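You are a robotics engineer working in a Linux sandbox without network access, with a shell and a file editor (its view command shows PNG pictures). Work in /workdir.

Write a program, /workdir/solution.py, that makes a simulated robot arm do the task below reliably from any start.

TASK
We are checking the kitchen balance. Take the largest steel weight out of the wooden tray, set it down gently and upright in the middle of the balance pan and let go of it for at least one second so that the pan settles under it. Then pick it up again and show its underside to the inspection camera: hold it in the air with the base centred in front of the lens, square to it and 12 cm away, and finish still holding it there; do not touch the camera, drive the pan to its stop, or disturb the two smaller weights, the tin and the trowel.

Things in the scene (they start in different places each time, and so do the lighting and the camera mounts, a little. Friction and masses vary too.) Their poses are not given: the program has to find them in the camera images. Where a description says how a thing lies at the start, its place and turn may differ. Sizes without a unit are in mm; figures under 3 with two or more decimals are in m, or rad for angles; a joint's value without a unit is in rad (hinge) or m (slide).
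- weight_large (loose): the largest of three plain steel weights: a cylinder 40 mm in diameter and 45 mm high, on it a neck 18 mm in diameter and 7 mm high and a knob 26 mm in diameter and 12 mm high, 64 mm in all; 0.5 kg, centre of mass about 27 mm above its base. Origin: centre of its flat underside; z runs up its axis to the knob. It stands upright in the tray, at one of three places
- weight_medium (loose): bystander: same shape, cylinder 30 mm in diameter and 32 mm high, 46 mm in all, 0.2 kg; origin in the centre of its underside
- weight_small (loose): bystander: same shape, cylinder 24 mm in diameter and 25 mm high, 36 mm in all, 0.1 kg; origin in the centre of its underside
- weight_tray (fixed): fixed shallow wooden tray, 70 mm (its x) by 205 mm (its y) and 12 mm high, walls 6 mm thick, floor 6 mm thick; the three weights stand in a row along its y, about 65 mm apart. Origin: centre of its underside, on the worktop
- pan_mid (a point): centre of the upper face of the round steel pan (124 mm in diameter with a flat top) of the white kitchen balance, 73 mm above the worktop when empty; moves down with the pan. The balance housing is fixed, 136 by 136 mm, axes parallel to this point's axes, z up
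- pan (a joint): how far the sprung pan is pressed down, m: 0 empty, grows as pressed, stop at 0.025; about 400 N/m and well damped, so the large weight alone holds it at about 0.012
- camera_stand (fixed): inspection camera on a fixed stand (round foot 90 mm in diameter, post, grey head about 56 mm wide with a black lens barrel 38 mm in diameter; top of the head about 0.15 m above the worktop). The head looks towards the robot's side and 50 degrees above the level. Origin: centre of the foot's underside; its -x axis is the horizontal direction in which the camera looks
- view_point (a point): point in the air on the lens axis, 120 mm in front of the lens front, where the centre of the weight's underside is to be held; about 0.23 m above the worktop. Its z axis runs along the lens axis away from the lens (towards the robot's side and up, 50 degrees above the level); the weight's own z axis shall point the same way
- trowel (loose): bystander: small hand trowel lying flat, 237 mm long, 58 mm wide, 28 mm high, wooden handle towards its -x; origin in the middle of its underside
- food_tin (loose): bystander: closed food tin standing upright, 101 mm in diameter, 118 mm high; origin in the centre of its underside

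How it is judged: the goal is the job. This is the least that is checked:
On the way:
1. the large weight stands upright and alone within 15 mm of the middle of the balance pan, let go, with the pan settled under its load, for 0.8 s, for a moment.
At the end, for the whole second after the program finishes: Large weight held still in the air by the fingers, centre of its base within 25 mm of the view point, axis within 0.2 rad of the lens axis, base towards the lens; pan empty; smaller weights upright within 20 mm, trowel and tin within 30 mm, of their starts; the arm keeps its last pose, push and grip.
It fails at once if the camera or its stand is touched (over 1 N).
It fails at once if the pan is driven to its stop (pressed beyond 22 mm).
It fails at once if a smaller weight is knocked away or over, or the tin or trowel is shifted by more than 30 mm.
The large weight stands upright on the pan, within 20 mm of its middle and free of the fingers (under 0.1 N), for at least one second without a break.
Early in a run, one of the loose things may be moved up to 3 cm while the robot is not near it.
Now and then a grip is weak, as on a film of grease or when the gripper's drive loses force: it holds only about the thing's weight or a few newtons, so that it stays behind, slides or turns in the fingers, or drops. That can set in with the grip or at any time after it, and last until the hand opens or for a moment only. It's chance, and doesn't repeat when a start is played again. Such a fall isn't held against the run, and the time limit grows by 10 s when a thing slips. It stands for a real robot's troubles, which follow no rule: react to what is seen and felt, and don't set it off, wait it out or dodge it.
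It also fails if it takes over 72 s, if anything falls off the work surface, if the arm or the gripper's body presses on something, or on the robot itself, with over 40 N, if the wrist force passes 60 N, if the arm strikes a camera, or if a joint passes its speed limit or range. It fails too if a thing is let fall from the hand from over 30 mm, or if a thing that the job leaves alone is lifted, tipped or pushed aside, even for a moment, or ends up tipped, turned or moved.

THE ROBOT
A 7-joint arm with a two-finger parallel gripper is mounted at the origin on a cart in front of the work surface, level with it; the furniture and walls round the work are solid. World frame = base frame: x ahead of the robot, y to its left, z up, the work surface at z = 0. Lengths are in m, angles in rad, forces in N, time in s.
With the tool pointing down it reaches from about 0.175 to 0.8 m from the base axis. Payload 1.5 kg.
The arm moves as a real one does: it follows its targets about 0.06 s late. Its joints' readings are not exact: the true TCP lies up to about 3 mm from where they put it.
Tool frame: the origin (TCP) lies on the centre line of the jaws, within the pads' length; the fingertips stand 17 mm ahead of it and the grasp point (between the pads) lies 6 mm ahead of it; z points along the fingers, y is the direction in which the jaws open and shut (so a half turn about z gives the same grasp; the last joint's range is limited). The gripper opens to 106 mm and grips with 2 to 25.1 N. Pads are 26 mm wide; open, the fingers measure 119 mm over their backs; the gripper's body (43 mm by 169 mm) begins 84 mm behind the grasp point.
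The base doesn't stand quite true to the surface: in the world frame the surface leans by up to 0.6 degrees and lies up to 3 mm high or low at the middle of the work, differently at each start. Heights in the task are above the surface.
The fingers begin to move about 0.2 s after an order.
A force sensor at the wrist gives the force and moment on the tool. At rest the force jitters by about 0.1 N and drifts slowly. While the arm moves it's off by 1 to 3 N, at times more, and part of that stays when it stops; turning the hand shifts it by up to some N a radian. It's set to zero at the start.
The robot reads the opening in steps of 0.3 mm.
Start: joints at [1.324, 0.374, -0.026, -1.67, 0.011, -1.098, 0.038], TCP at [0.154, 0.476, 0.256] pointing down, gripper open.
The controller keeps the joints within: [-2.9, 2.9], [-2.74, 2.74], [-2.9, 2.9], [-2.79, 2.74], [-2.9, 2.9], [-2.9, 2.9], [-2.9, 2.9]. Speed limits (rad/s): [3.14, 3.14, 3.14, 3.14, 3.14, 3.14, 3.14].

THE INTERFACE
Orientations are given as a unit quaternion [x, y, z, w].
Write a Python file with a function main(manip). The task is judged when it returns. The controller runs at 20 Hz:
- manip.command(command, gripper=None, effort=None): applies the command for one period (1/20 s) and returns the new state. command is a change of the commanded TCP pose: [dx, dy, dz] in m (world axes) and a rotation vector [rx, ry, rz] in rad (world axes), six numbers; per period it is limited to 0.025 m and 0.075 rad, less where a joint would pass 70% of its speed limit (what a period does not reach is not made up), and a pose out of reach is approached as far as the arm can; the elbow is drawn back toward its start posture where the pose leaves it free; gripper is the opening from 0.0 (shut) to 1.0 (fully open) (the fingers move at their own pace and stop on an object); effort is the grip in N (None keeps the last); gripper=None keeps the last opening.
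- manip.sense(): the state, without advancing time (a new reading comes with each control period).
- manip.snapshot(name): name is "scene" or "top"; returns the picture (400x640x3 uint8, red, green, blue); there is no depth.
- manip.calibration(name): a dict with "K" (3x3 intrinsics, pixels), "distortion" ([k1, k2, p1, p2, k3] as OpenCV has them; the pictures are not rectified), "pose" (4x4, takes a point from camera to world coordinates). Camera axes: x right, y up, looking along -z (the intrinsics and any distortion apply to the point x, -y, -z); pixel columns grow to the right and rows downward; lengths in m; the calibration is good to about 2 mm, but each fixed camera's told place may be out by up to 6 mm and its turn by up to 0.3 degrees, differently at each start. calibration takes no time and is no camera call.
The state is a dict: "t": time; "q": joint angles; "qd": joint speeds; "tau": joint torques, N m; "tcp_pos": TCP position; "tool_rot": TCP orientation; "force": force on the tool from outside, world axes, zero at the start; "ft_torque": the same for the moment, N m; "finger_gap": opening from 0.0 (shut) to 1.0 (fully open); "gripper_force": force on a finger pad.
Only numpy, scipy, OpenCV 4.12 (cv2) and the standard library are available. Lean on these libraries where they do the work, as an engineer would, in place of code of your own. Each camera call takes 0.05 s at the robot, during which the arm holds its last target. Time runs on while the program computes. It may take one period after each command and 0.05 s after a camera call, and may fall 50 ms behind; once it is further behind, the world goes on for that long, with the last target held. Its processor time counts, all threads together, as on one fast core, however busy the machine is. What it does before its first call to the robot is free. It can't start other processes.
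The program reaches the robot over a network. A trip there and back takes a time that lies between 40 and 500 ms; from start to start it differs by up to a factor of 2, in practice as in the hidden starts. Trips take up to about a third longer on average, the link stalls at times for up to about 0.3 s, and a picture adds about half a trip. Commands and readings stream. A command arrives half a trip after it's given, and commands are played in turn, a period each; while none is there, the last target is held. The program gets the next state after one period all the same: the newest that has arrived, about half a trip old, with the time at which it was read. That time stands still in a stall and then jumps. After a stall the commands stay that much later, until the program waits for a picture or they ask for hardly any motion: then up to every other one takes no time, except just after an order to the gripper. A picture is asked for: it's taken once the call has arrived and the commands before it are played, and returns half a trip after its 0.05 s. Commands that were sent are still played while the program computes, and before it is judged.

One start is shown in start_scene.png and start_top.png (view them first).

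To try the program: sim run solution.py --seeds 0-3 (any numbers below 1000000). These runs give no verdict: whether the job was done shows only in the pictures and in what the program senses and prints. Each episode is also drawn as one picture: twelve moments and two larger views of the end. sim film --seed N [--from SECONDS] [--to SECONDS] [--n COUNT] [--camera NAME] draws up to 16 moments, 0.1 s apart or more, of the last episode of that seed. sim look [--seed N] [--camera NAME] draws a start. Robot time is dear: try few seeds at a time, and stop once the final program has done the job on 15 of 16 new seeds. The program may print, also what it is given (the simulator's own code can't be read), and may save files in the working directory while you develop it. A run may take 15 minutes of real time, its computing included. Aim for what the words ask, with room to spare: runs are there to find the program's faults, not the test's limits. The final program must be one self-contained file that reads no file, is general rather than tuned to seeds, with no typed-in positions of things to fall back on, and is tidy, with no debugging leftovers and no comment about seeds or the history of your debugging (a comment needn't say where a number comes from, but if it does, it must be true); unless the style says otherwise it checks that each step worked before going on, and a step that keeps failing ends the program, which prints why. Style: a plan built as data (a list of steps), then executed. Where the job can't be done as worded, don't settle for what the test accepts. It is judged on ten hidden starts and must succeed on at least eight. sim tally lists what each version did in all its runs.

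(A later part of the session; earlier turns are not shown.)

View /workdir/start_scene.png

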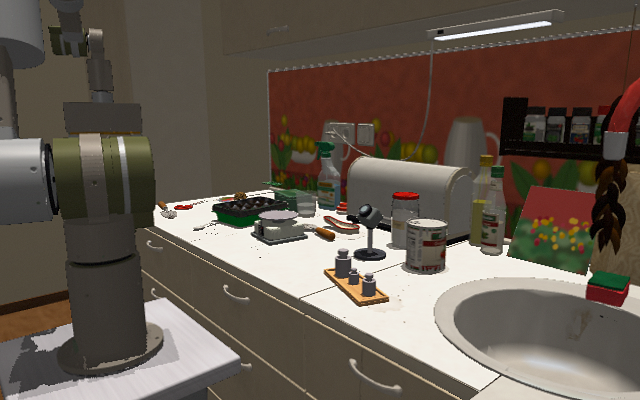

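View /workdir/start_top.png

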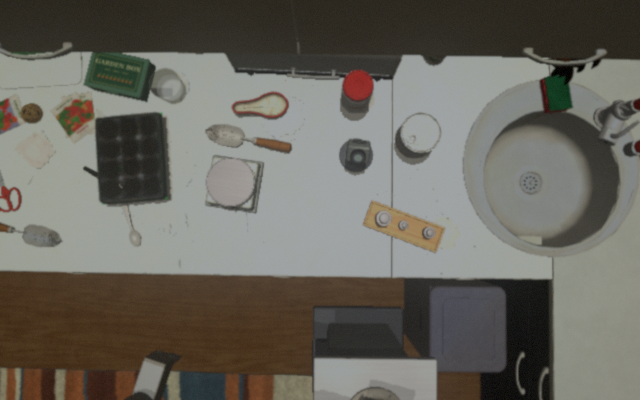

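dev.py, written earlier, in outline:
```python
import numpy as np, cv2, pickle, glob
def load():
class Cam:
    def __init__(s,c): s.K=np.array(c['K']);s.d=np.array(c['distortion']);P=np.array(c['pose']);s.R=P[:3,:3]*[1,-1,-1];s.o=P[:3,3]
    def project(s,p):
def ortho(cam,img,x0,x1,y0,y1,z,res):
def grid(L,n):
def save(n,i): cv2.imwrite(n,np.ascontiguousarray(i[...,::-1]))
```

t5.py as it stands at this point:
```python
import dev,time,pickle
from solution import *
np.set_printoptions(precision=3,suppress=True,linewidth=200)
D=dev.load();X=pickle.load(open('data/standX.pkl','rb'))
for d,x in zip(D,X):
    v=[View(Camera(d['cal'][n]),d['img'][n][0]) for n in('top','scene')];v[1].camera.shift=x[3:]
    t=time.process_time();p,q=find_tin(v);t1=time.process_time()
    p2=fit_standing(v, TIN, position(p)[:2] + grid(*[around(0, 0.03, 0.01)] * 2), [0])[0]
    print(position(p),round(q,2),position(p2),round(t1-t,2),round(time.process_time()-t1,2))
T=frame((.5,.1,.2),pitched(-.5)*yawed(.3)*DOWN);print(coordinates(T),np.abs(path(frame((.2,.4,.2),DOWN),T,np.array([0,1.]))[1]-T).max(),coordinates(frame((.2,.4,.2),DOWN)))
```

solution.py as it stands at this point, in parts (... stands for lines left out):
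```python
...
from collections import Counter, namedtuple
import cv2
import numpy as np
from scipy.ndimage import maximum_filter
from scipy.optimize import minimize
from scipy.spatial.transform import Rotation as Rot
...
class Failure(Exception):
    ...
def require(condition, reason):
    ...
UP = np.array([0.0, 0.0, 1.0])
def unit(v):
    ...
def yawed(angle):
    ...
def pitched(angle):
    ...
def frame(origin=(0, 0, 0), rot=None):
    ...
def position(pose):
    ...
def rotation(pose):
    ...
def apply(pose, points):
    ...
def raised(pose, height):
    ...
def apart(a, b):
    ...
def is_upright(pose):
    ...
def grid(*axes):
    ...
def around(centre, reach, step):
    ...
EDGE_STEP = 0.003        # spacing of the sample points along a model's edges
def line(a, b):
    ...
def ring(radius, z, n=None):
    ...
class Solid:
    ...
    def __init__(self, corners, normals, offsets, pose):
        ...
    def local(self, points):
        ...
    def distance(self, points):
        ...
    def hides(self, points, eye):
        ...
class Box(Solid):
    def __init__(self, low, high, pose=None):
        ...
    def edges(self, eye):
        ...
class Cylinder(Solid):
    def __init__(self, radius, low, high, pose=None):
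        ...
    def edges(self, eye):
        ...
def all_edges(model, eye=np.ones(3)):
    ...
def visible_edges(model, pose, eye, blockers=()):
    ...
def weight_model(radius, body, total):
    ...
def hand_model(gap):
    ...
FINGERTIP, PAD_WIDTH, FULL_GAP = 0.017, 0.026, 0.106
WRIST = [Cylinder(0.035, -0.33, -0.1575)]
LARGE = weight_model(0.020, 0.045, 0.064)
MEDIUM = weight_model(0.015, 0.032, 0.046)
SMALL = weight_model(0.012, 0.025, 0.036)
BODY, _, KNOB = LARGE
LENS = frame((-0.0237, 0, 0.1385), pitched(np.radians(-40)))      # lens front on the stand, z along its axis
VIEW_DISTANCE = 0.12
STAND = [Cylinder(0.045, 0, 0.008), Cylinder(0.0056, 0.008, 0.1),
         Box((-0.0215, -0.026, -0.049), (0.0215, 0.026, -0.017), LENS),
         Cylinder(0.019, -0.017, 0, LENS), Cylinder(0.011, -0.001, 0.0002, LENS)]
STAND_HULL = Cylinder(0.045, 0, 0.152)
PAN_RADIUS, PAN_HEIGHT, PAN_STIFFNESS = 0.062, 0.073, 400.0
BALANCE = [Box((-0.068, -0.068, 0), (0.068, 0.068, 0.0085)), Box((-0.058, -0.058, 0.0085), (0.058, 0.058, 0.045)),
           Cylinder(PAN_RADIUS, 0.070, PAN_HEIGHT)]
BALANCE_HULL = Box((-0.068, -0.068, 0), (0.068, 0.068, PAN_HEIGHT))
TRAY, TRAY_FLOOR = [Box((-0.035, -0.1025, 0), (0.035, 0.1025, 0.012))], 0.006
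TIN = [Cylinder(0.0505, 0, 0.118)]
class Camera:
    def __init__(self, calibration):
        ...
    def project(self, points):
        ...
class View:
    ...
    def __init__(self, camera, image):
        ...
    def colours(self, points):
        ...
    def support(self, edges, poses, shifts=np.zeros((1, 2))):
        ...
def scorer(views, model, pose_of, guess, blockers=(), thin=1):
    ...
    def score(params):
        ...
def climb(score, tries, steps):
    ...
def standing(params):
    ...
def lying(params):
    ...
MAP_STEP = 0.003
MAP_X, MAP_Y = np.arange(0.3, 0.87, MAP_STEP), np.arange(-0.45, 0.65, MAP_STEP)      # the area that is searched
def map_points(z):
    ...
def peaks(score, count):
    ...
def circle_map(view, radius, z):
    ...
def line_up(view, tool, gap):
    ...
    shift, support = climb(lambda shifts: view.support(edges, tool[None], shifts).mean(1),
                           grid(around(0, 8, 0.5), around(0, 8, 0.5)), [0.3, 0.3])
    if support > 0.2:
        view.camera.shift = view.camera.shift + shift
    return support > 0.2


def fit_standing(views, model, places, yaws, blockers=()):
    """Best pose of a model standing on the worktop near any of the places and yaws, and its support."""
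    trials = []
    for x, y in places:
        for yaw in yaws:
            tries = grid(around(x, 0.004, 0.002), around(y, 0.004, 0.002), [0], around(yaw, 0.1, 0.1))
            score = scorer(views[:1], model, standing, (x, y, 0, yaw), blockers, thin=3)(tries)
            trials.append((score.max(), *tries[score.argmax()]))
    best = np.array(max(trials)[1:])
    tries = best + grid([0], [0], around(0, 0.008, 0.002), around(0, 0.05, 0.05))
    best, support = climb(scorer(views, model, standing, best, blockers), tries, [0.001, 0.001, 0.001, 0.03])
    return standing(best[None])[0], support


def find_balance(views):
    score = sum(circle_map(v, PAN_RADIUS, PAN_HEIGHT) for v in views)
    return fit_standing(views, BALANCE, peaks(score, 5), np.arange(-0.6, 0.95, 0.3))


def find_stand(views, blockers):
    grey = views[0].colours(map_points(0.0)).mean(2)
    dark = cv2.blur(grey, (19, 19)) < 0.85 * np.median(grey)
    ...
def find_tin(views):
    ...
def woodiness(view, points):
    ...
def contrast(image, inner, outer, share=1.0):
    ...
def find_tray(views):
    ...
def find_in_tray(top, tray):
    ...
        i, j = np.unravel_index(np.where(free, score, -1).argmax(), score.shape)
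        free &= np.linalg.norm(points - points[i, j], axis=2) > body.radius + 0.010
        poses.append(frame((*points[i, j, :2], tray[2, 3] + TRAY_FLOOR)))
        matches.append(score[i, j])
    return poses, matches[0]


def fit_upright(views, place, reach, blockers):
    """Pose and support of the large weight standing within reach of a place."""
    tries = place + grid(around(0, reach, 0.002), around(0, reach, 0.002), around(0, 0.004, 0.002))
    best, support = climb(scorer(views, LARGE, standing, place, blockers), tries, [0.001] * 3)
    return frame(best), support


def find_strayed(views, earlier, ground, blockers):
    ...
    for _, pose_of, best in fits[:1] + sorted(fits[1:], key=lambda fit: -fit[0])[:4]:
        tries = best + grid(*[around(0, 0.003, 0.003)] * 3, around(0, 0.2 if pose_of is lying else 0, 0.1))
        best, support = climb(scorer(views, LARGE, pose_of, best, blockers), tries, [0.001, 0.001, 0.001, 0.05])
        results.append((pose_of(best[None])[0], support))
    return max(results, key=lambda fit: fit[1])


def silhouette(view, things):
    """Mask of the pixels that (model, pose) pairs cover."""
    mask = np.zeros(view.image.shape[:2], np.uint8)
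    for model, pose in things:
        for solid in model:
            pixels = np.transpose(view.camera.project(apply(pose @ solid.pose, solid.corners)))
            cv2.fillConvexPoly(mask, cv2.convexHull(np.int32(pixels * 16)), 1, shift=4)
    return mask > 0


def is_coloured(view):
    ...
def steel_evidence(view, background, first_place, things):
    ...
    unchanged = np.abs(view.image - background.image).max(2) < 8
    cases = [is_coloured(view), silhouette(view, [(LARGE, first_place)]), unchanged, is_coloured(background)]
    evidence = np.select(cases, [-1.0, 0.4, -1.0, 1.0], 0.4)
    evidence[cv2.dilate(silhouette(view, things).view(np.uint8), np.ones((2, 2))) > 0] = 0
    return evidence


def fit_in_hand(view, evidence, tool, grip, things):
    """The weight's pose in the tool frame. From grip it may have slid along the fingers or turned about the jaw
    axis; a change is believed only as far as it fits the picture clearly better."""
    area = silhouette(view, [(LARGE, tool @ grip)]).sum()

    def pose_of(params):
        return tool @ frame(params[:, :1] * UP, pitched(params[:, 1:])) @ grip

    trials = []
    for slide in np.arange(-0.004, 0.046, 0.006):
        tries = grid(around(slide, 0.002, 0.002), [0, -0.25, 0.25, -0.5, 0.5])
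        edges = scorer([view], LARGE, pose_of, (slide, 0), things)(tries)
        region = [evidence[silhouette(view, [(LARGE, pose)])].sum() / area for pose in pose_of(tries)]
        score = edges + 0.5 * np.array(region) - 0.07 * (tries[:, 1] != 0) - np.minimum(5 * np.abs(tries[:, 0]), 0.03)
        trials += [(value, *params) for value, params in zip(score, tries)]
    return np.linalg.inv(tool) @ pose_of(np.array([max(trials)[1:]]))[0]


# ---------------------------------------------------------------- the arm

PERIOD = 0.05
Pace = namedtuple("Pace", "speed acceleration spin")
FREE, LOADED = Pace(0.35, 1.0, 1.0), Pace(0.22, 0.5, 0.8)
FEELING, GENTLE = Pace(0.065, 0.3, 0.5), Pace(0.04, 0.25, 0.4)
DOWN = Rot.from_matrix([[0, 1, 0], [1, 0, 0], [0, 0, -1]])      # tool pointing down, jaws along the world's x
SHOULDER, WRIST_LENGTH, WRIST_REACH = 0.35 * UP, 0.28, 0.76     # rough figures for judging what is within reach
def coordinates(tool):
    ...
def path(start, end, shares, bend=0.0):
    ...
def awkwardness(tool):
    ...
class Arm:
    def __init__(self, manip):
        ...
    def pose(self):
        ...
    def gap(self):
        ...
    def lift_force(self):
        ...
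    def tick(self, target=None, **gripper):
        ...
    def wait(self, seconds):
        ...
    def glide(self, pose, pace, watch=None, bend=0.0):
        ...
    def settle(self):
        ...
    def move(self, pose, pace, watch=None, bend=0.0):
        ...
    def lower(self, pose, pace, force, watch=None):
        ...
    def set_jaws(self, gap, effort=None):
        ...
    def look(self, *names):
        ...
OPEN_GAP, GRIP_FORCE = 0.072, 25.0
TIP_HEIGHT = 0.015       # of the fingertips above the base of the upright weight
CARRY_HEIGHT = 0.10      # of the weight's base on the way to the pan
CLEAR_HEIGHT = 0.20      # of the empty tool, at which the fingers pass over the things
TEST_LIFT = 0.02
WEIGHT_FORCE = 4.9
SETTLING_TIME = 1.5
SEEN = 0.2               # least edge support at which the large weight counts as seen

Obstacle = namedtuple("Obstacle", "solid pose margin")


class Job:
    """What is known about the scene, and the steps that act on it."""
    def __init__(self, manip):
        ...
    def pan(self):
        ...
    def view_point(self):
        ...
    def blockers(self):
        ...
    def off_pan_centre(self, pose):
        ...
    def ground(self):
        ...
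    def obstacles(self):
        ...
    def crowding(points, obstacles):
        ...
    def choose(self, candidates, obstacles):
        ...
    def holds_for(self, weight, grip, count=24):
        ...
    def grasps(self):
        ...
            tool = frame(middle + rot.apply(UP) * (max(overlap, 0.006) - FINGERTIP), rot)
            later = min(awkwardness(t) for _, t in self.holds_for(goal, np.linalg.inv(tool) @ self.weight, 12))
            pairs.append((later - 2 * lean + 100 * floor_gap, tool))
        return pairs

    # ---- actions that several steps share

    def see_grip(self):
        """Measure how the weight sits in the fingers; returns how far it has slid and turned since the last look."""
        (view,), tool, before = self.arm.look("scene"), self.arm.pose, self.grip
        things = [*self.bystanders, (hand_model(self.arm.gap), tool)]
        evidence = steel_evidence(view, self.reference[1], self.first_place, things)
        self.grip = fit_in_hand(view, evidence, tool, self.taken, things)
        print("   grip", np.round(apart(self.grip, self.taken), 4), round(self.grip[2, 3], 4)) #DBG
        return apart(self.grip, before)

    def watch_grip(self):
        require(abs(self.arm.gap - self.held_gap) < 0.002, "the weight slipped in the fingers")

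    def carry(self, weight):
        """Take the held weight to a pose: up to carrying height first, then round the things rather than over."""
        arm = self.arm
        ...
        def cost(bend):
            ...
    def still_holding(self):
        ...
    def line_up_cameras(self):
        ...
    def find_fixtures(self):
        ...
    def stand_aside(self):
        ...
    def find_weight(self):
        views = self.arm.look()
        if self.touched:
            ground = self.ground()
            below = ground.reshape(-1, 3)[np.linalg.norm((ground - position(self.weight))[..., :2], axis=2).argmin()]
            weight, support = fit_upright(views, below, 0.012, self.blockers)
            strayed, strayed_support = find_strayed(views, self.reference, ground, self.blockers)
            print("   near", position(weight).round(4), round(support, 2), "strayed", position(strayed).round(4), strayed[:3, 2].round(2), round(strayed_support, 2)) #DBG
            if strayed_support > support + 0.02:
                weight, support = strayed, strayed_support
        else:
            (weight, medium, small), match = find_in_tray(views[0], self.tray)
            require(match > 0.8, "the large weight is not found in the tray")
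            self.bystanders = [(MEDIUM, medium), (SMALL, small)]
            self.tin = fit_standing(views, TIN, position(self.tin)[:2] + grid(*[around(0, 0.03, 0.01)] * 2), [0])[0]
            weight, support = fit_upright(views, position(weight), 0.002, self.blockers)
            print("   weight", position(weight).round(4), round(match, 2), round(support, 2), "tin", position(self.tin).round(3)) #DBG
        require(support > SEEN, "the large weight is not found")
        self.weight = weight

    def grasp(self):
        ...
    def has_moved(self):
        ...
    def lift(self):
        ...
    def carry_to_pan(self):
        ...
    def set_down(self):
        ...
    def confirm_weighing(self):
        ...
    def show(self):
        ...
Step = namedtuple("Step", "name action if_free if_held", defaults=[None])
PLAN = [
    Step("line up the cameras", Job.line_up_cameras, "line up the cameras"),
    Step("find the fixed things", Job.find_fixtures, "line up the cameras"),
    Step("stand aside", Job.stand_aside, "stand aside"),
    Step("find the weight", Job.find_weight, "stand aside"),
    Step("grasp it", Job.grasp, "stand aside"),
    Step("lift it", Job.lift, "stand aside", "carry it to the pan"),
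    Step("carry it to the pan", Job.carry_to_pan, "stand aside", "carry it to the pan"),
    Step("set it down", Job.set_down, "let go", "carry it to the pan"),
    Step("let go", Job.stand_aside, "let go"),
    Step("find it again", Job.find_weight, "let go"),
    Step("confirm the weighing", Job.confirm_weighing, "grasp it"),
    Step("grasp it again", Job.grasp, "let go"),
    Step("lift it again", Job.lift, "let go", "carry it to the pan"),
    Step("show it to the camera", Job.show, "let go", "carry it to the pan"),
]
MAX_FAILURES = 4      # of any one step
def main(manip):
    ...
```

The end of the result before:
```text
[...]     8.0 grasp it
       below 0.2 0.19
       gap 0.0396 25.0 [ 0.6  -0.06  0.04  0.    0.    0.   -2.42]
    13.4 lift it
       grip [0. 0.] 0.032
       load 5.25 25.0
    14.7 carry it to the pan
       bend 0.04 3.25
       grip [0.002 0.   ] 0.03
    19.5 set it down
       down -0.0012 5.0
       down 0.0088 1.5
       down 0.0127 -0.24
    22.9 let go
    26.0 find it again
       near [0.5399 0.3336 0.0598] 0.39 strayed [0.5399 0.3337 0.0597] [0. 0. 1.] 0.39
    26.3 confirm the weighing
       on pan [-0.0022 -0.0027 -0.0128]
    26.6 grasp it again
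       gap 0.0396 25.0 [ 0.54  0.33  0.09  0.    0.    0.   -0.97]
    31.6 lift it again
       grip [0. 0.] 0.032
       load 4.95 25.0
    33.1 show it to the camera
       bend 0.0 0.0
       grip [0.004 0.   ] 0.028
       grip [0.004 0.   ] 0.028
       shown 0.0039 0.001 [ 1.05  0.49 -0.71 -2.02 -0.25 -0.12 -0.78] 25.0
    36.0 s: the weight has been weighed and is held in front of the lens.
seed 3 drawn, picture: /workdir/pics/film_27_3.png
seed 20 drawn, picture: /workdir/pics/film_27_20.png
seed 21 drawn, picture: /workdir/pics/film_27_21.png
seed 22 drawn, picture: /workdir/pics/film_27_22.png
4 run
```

```bash
cd /workdir; cat >> dev.py <<'E'
def run(tag):
    import solution as S
    d=pickle.load(open(f'data/r_{tag}.pkl','rb'))
    C={n:S.Camera(c) for n,c in d['cal'].items()}
    V=[(S.View(C[n],im),S.frame(s['tcp_pos'],S.Rot.from_quat(s['tool_rot'])),s['finger_gap']*.106) for n,im,s in d['shots']]
    S.line_up(*V[2]);S.line_up(*V[3]);return d,V
def crop(v,p,h=30,sc=8,gain=1.3):
    u,w=[int(a[0]) for a in v.camera.project(np.array(p,float)[None])]
    im=cv2.copyMakeBorder(np.clip(v.image*gain,0,255).astype(np.uint8),200,200,200,200,0)
    return cv2.resize(im[200+w-h:200+w+h,200+u-h:200+u+h],None,fx=sc,fy=sc,interpolation=0)
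E
cat > t8.py <<'E'
import dev
from solution import *
d,V=dev.run('89493');print([(k,n,round(s['t'],1)) for k,(n,_,s) in enumerate(d['shots'])])
I=[dev.crop(V[k][0],(.4576,.25,.08)) for k in (0,1,9,10)]
b=find_balance([V[0][0],V[1][0]])[0]
I+=[dev.draw(V[k][0],[(BALANCE,b)],6,40) for k in (0,1)]
d,V=dev.run('79556');print([(k,n,round(s['t'],1)) for k,(n,_,s) in enumerate(d['shots'])])
b,q=find_balance([V[0][0],V[1][0]]);print(b,q)
I+=[dev.draw(V[k][0],[(BALANCE,b)],6,40) for k in (0,1)]
I+=[dev.crop(V[k][0],position(V[k][1])) for k in (7,11,12)]
I+=[dev.draw(V[7][0],[(LARGE,V[7][1]@frame((0,0,.032),DOWN)),(hand_model(.04),V[7][1])],8,30)]
dev.save('a.png',dev.grid(I,4))
E
python3 t8.py
```

View /workdir/a.png

```text
[(0, 'top', 0.1), (1, 'scene', 0.2), (2, 'top', 4.8), (3, 'scene', 4.9), (4, 'top', 7.6), (5, 'scene', 7.8), (6, 'scene', 10.0), (7, 'scene', 14.0), (8, 'scene', 18.1), (9, 'top', 24.1), (10, 'scene', 24.2), (11, 'top', 32.9), (12, 'scene', 33.0), (13, 'top', 41.7), (14, 'scene', 41.8), (15, 'top', 53.9), (16, 'scene', 54.0), (17, 'top', 54.9), (18, 'scene', 55.1), (19, 'top', 56.0), (20, 'scene', 56.1), (21, 'top', 57.1), (22, 'scene', 57.2)]
[(0, 'top', 0.1), (1, 'scene', 0.3), (2, 'top', 4.7), (3, 'scene', 4.8), (4, 'top', 7.3), (5, 'scene', 7.5), (6, 'scene', 9.9), (7, 'scene', 13.9), (8, 'top', 18.4), (9, 'scene', 18.6), (10, 'scene', 25.2), (11, 'scene', 28.7), (12, 'scene', 30.4), (13, 'top', 37.0), (14, 'scene', 37.1), (15, 'scene', 43.9), (16, 'scene', 46.7), (17, 'scene', 47.2)]
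[[ 0.98019758 -0.19802195  0.          0.56420406]
 [ 0.19802195  0.98019758  0.          0.33103009]
 [ 0.          0.          1.         -0.00242856]
 [ 0.          0.          0.          1.        ]] 0.4939911397702169
```

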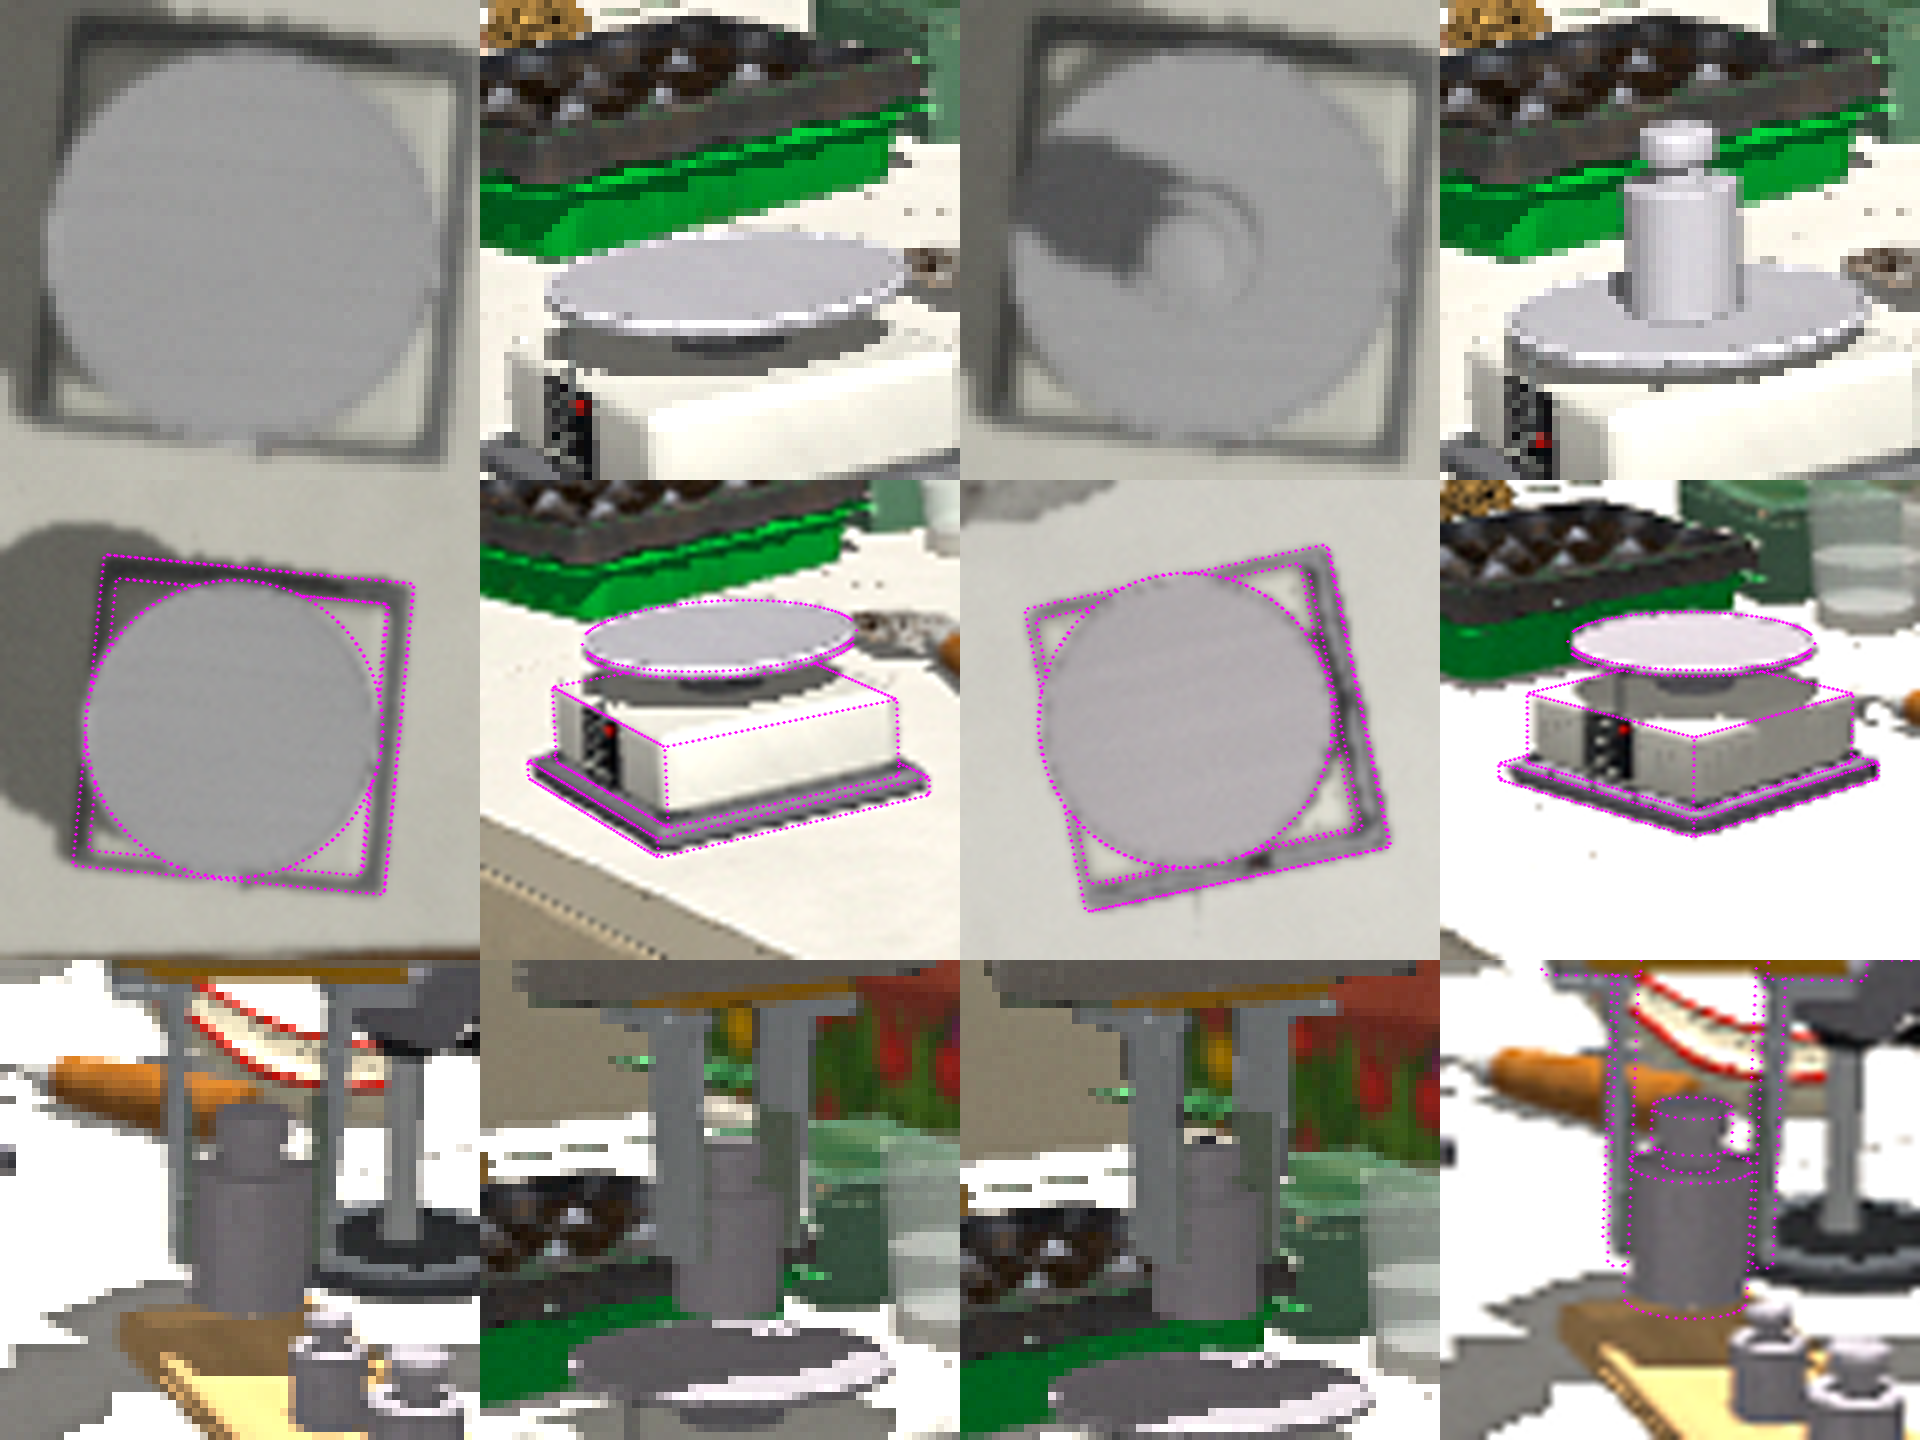

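```bash
cd /workdir; cat > ed.py <<'E'
s=open('/workdir/solution.py').read()
def rep(a,b):
    global s
    assert s.count(a)>=1,a
    s=s.replace(a,b)
def between(a,b,new):
    global s
    i=s.index(a);j=s.index(b,i);s=s[:i]+new+s[j:]
def done(): open('/workdir/solution.py','w').write(s)
E
python3 - <<'E'
from ed import *
between("def fit_standing(","def find_balance",'''def fit_standing(views, model, places, yaws, blockers=()):
    """Best pose of a model standing on the worktop near any of the places and yaws, and its support."""
    trials = []
    for x, y in places:
        for yaw in yaws:
            tries = grid(around(x, 0.006, 0.003), around(y, 0.006, 0.003), [0], around(yaw, 0.1, 0.1))
            score = scorer(views, model, standing, (x, y, 0, yaw), blockers, thin=4)(tries)
            trials.append((score.max(), *tries[score.argmax()]))
    best = np.array(max(trials)[1:])
    tries = best + grid(around(0, 0.015, 0.003), around(0, 0.015, 0.003), around(0, 0.003, 0.003), around(0, 0.06, 0.06))
    best = tries[scorer(views, model, standing, best, blockers, thin=3)(tries).argmax()]
    tries = best + grid(*[around(0, 0.0015, 0.0015)] * 2, around(0, 0.006, 0.002), [0])
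    best, support = climb(scorer(views, model, standing, best, blockers), tries, [0.001, 0.001, 0.001, 0.03])
    return standing(best[None])[0], support


''')
between("def fit_upright(","def silhouette","")
between("def fit_in_hand(","# ---------------------------------------------------------------- the arm",'''def coverage(view, evidence, pose):
    """Mean evidence over the large weight's silhouette at a pose."""
    return evidence[silhouette(view, [(LARGE, pose)])].sum() / max(1, silhouette(view, [(LARGE, pose)]).sum())


def fit_resting(views, pose_of, guess, spread, blockers):
    """Pose and support of the large weight within about spread (x, y, z, yaw) of a guess."""
    score = scorer(views, LARGE, pose_of, guess, blockers)
    tries = guess + grid(*[around(0, 1, 0.5)] * 4) * spread
    best, support = climb(lambda p: score(p) - 0.03 * (((p - guess) / spread) ** 2).sum(1), tries, np.divide(spread, 4))
    return pose_of(best[None])[0], support


def fit_upright(views, place, blockers):
    return fit_resting(views, standing, np.r_[place, 0], [0.005, 0.005, 0.004, 1], blockers)


def strayed_fits(views, earlier, ground, blockers):
    """The best fits of the large weight, upright or lying, where the pictures have changed.
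    ground is a map of the points on which it could rest."""
    change = []
    for now, then in zip(views, earlier):
        difference = np.abs(now.colours(ground + BODY.radius * UP) - then.colours(ground + BODY.radius * UP)).max(2)
        change.append(cv2.blur(difference / (difference + 15), (13, 13)))
    places = ground.reshape(-1, 3)[np.argsort(-np.minimum(*change), axis=None)[:2500]]
    starts = []
    for pose_of, yaw in [(standing, 0)] + [(lying, yaw) for yaw in np.arange(16) * np.pi / 8]:
        tries = np.c_[places, np.full(len(places), yaw)]
        score = scorer(views, LARGE, pose_of, tries.mean(0), thin=4)(tries)
        for _ in range(3 if pose_of is standing else 1):
            best = tries[score.argmax()]
            starts.append((score.max(), pose_of, best))
            score[np.linalg.norm(tries - best, axis=1) < 0.012] = -1
    starts[3:] = sorted(starts[3:], key=lambda start: -start[0])[:5]
    return [fit_resting(views, pose_of, best, [0.008, 0.008, 0.004, 0.4], blockers) for _, pose_of, best in starts]


def fit_in_hand(views, evidence, tool, grip, things):
    """The weight's pose in the tool frame (evidence is for the last view). From grip it may have slid along the
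    fingers and, mostly while sliding, turned about the jaw axis; a change has to fit clearly better than none."""
    def pose_of(params):
        return tool @ frame(params[:, :1] * UP, pitched(params[:, 1:])) @ grip

    trials = []
    for slide in np.arange(-0.004, 0.046, 0.006):
        for turn in around(0, 0.6, 0.15):
            tries = grid(around(slide, 0.002, 0.002), [turn])
            edges = scorer(views, LARGE, pose_of, (slide, turn), things, thin=2)(tries)
            best = tries[edges.argmax()]
            doubt = min(5 * abs(best[0]), 0.03) + (turn != 0) * (0.06 if best[0] > 0.005 else 0.12)
            trials.append((edges.max() + 0.5 * coverage(views[-1], evidence, pose_of(best[None])[0]) - doubt, *best))
    fit_in_hand.trials = np.array(trials) #DBG
    return np.linalg.inv(tool) @ pose_of(np.array([max(trials)[1:]]))[0]


''')
rep('''    return evidence[silhouette(view, [(LARGE, pose)])].sum() / max(1, silhouette(view, [(LARGE, pose)]).sum())''','''    covered = evidence[silhouette(view, [(LARGE, pose)])]
    return covered.sum() / max(1, covered.size)''')
between("    def see_grip","    def watch_grip",'''    def see_grip(self, *cameras):
        """Measure how the weight sits in the fingers; returns how far it has slid and turned since the last look."""
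        views, tool, before = self.arm.look(*cameras, "scene"), self.arm.pose, self.grip
        things = [*self.bystanders, (hand_model(self.arm.gap), tool)]
        evidence = steel_evidence(views[-1], self.reference[1], self.first_place, things)
        self.grip = fit_in_hand(views, evidence, tool, self.taken, things)
        print("   grip", np.round(apart(self.grip, self.taken), 4), round(self.grip[2, 3], 4)) #DBG
        return apart(self.grip, before)

''')
between("            weight, support = fit_upright(views, below","        else:\n            (weight, medium",'''            weight, support = fit_upright(views, below, self.blockers)
            fits = [(weight, support + 0.06), *strayed_fits(views, self.reference, ground, self.blockers)]
            evidence = steel_evidence(views[1], self.reference[1], self.first_place, self.bystanders)
            print("   fits", [(position(p).round(3).tolist(), round(p[2, 2]), round(float(q), 2), round(float(coverage(views[1], evidence, p)), 2)) for p, q in fits]) #DBG
            weight, support = max(fits, key=lambda fit: fit[1] + 0.2 * coverage(views[1], evidence, fit[0]))
''')
rep("fit_upright(views, position(weight), 0.002, self.blockers)","fit_upright(views, position(weight), self.blockers)")
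rep("SEEN = 0.2 ","SEEN = 0.18")
done()
E
cat > t9.py <<'E'
import dev,time,pickle,glob
from solution import *
np.set_printoptions(precision=1,suppress=True,linewidth=200)
D=dev.load();X=pickle.load(open('data/standX.pkl','rb'));rng=np.random.default_rng(0)
S=[]
for d,x in zip(D,X):
    v=[View(Camera(d['cal'][n]),d['img'][n][1]) for n in('top','scene')];v[1].camera.shift=x[3:];S.append(v)
for f in glob.glob('data/r_*'):
    d,V=dev.run(f[7:-4]);S.append([V[0][0],V[1][0]])
for v in S:
    s0=[w.camera.shift.copy() for w in v];R=[];Q=[];t=time.process_time()
    for k in range(4):
        for w,s in zip(v,s0): w.camera.shift=s+rng.uniform(-.8,.8,2)*(k>0)
        b,qb=find_balance(v);st,qs=find_stand(v,[(BALANCE,b)]);tr,qt=find_tray(v);ti,qi=find_tin(v)
        R.append(np.r_[position(b),position(st),np.arctan2(st[1,0],st[0,0])*.0573,position(tr),position(ti)]*1000);Q.append([qb,qs,qt,qi])
    print(np.ptp(R,0),np.min(Q,0)*100,round((time.process_time()-t)/4,2),flush=True)
E
python3 t9.py
```

```text
[3.1 1.5 2.6 1.6 1.4 3.6 0.3 3.6 1.9 4.7 2.7 1.4 2.6] [48.1 44.6 87.  54.2] 1.21
[2.1 2.8 2.4 2.4 2.7 3.2 0.1 2.1 3.2 3.1 2.4 2.3 2.3] [49.9 43.4 85.4 56.8] 1.14
[2.1 1.  1.6 2.2 0.9 1.2 0.4 2.1 0.9 1.8 1.8 0.8 1.2] [48.7 43.4 88.4 56. ] 1.19
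[2.7 2.2 3.5 1.9 1.8 2.8 1.5 2.7 1.5 3.2 2.3 1.7 2.7] [48.6 46.2 88.8 61.9] 1.15
[4.  2.2 3.6 2.1 2.7 3.1 0.2 3.5 2.1 3.8 3.2 1.5 3.6] [49.6 48.7 87.  59.5] 1.13
[1.1 1.9 1.2 2.  1.2 3.  4.1 0.8 0.6 0.7 0.8 1.1 2.4] [52.6 47.1 91.5 60.4] 1.17
[2.1 1.1 3.7 1.4 0.8 3.9 1.9 1.5 1.2 4.5 1.5 0.8 4. ] [43.5 41.1 84.  50.4] 1.13
[1.4 2.8 3.2 1.9 2.5 3.  0.5 1.7 2.  2.1 1.5 1.7 2.2] [50.1 43.9 92.9 63.9] 1.14
[0.9 1.5 2.1 1.6 1.5 1.4 0.4 0.9 2.  2.  1.  2.  1.6] [47.4 41.1 82.3 56.5] 1.19
[2.8 3.2 3.2 2.6 3.2 3.5 0.5 2.8 4.3 2.9 2.6 2.1 3.1] [47.5 48.5 93.6 59.6] 1.16
[1.4 2.  2.5 3.3 1.9 2.  1.7 1.6 1.3 1.6 2.7 1.  2.2] [48.2 49.  88.4 59.7] 1.19
[1.2 0.4 1.6 1.5 0.1 2.  0.7 1.7 0.6 3.1 1.5 0.3 1.9] [49.4 42.  88.7 50.2] 1.15
[1.5 2.3 3.4 1.3 2.4 3.2 1.8 2.1 1.7 1.8 1.4 1.6 2.8] [50.7 48.2 91.2 61.5] 1.16
[1.6 3.5 3.4 2.7 3.4 3.3 1.1 1.3 3.  1.9 1.2 3.5 3.1] [49.2 46.2 91.2 51.9] 1.17
[1.7 2.6 2.9 2.4 0.8 2.5 0.7 1.9 1.4 1.4 2.  1.1 2.3] [51.8 47.9 86.4 60.4] 1.12
[1.5 3.3 2.3 1.7 3.6 3.  1.4 1.4 2.6 2.7 1.7 2.7 2.3] [48.3 45.1 87.6 53.8] 1.13
[1.9 1.7 3.7 2.  1.9 3.4 1.5 1.8 1.6 3.1 2.1 1.5 2.9] [48.2 41.9 83.1 47.6] 1.08
[1.5 2.  3.8 2.9 1.7 2.6 2.9 1.7 1.4 2.  2.  2.  2.3] [49.5 44.4 86.7 55.2] 1.09
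[1.  1.8 0.6 1.3 1.  2.7 3.2 1.9 2.4 1.3 1.7 0.6 2.2] [49.7 42.5 87.3 55.5] 1.12
[0.5 1.4 3.9 1.2 1.  2.7 2.  0.6 0.9 3.4 0.7 0.4 3. ] [48.2 45.5 88.3 62.7] 1.15
```

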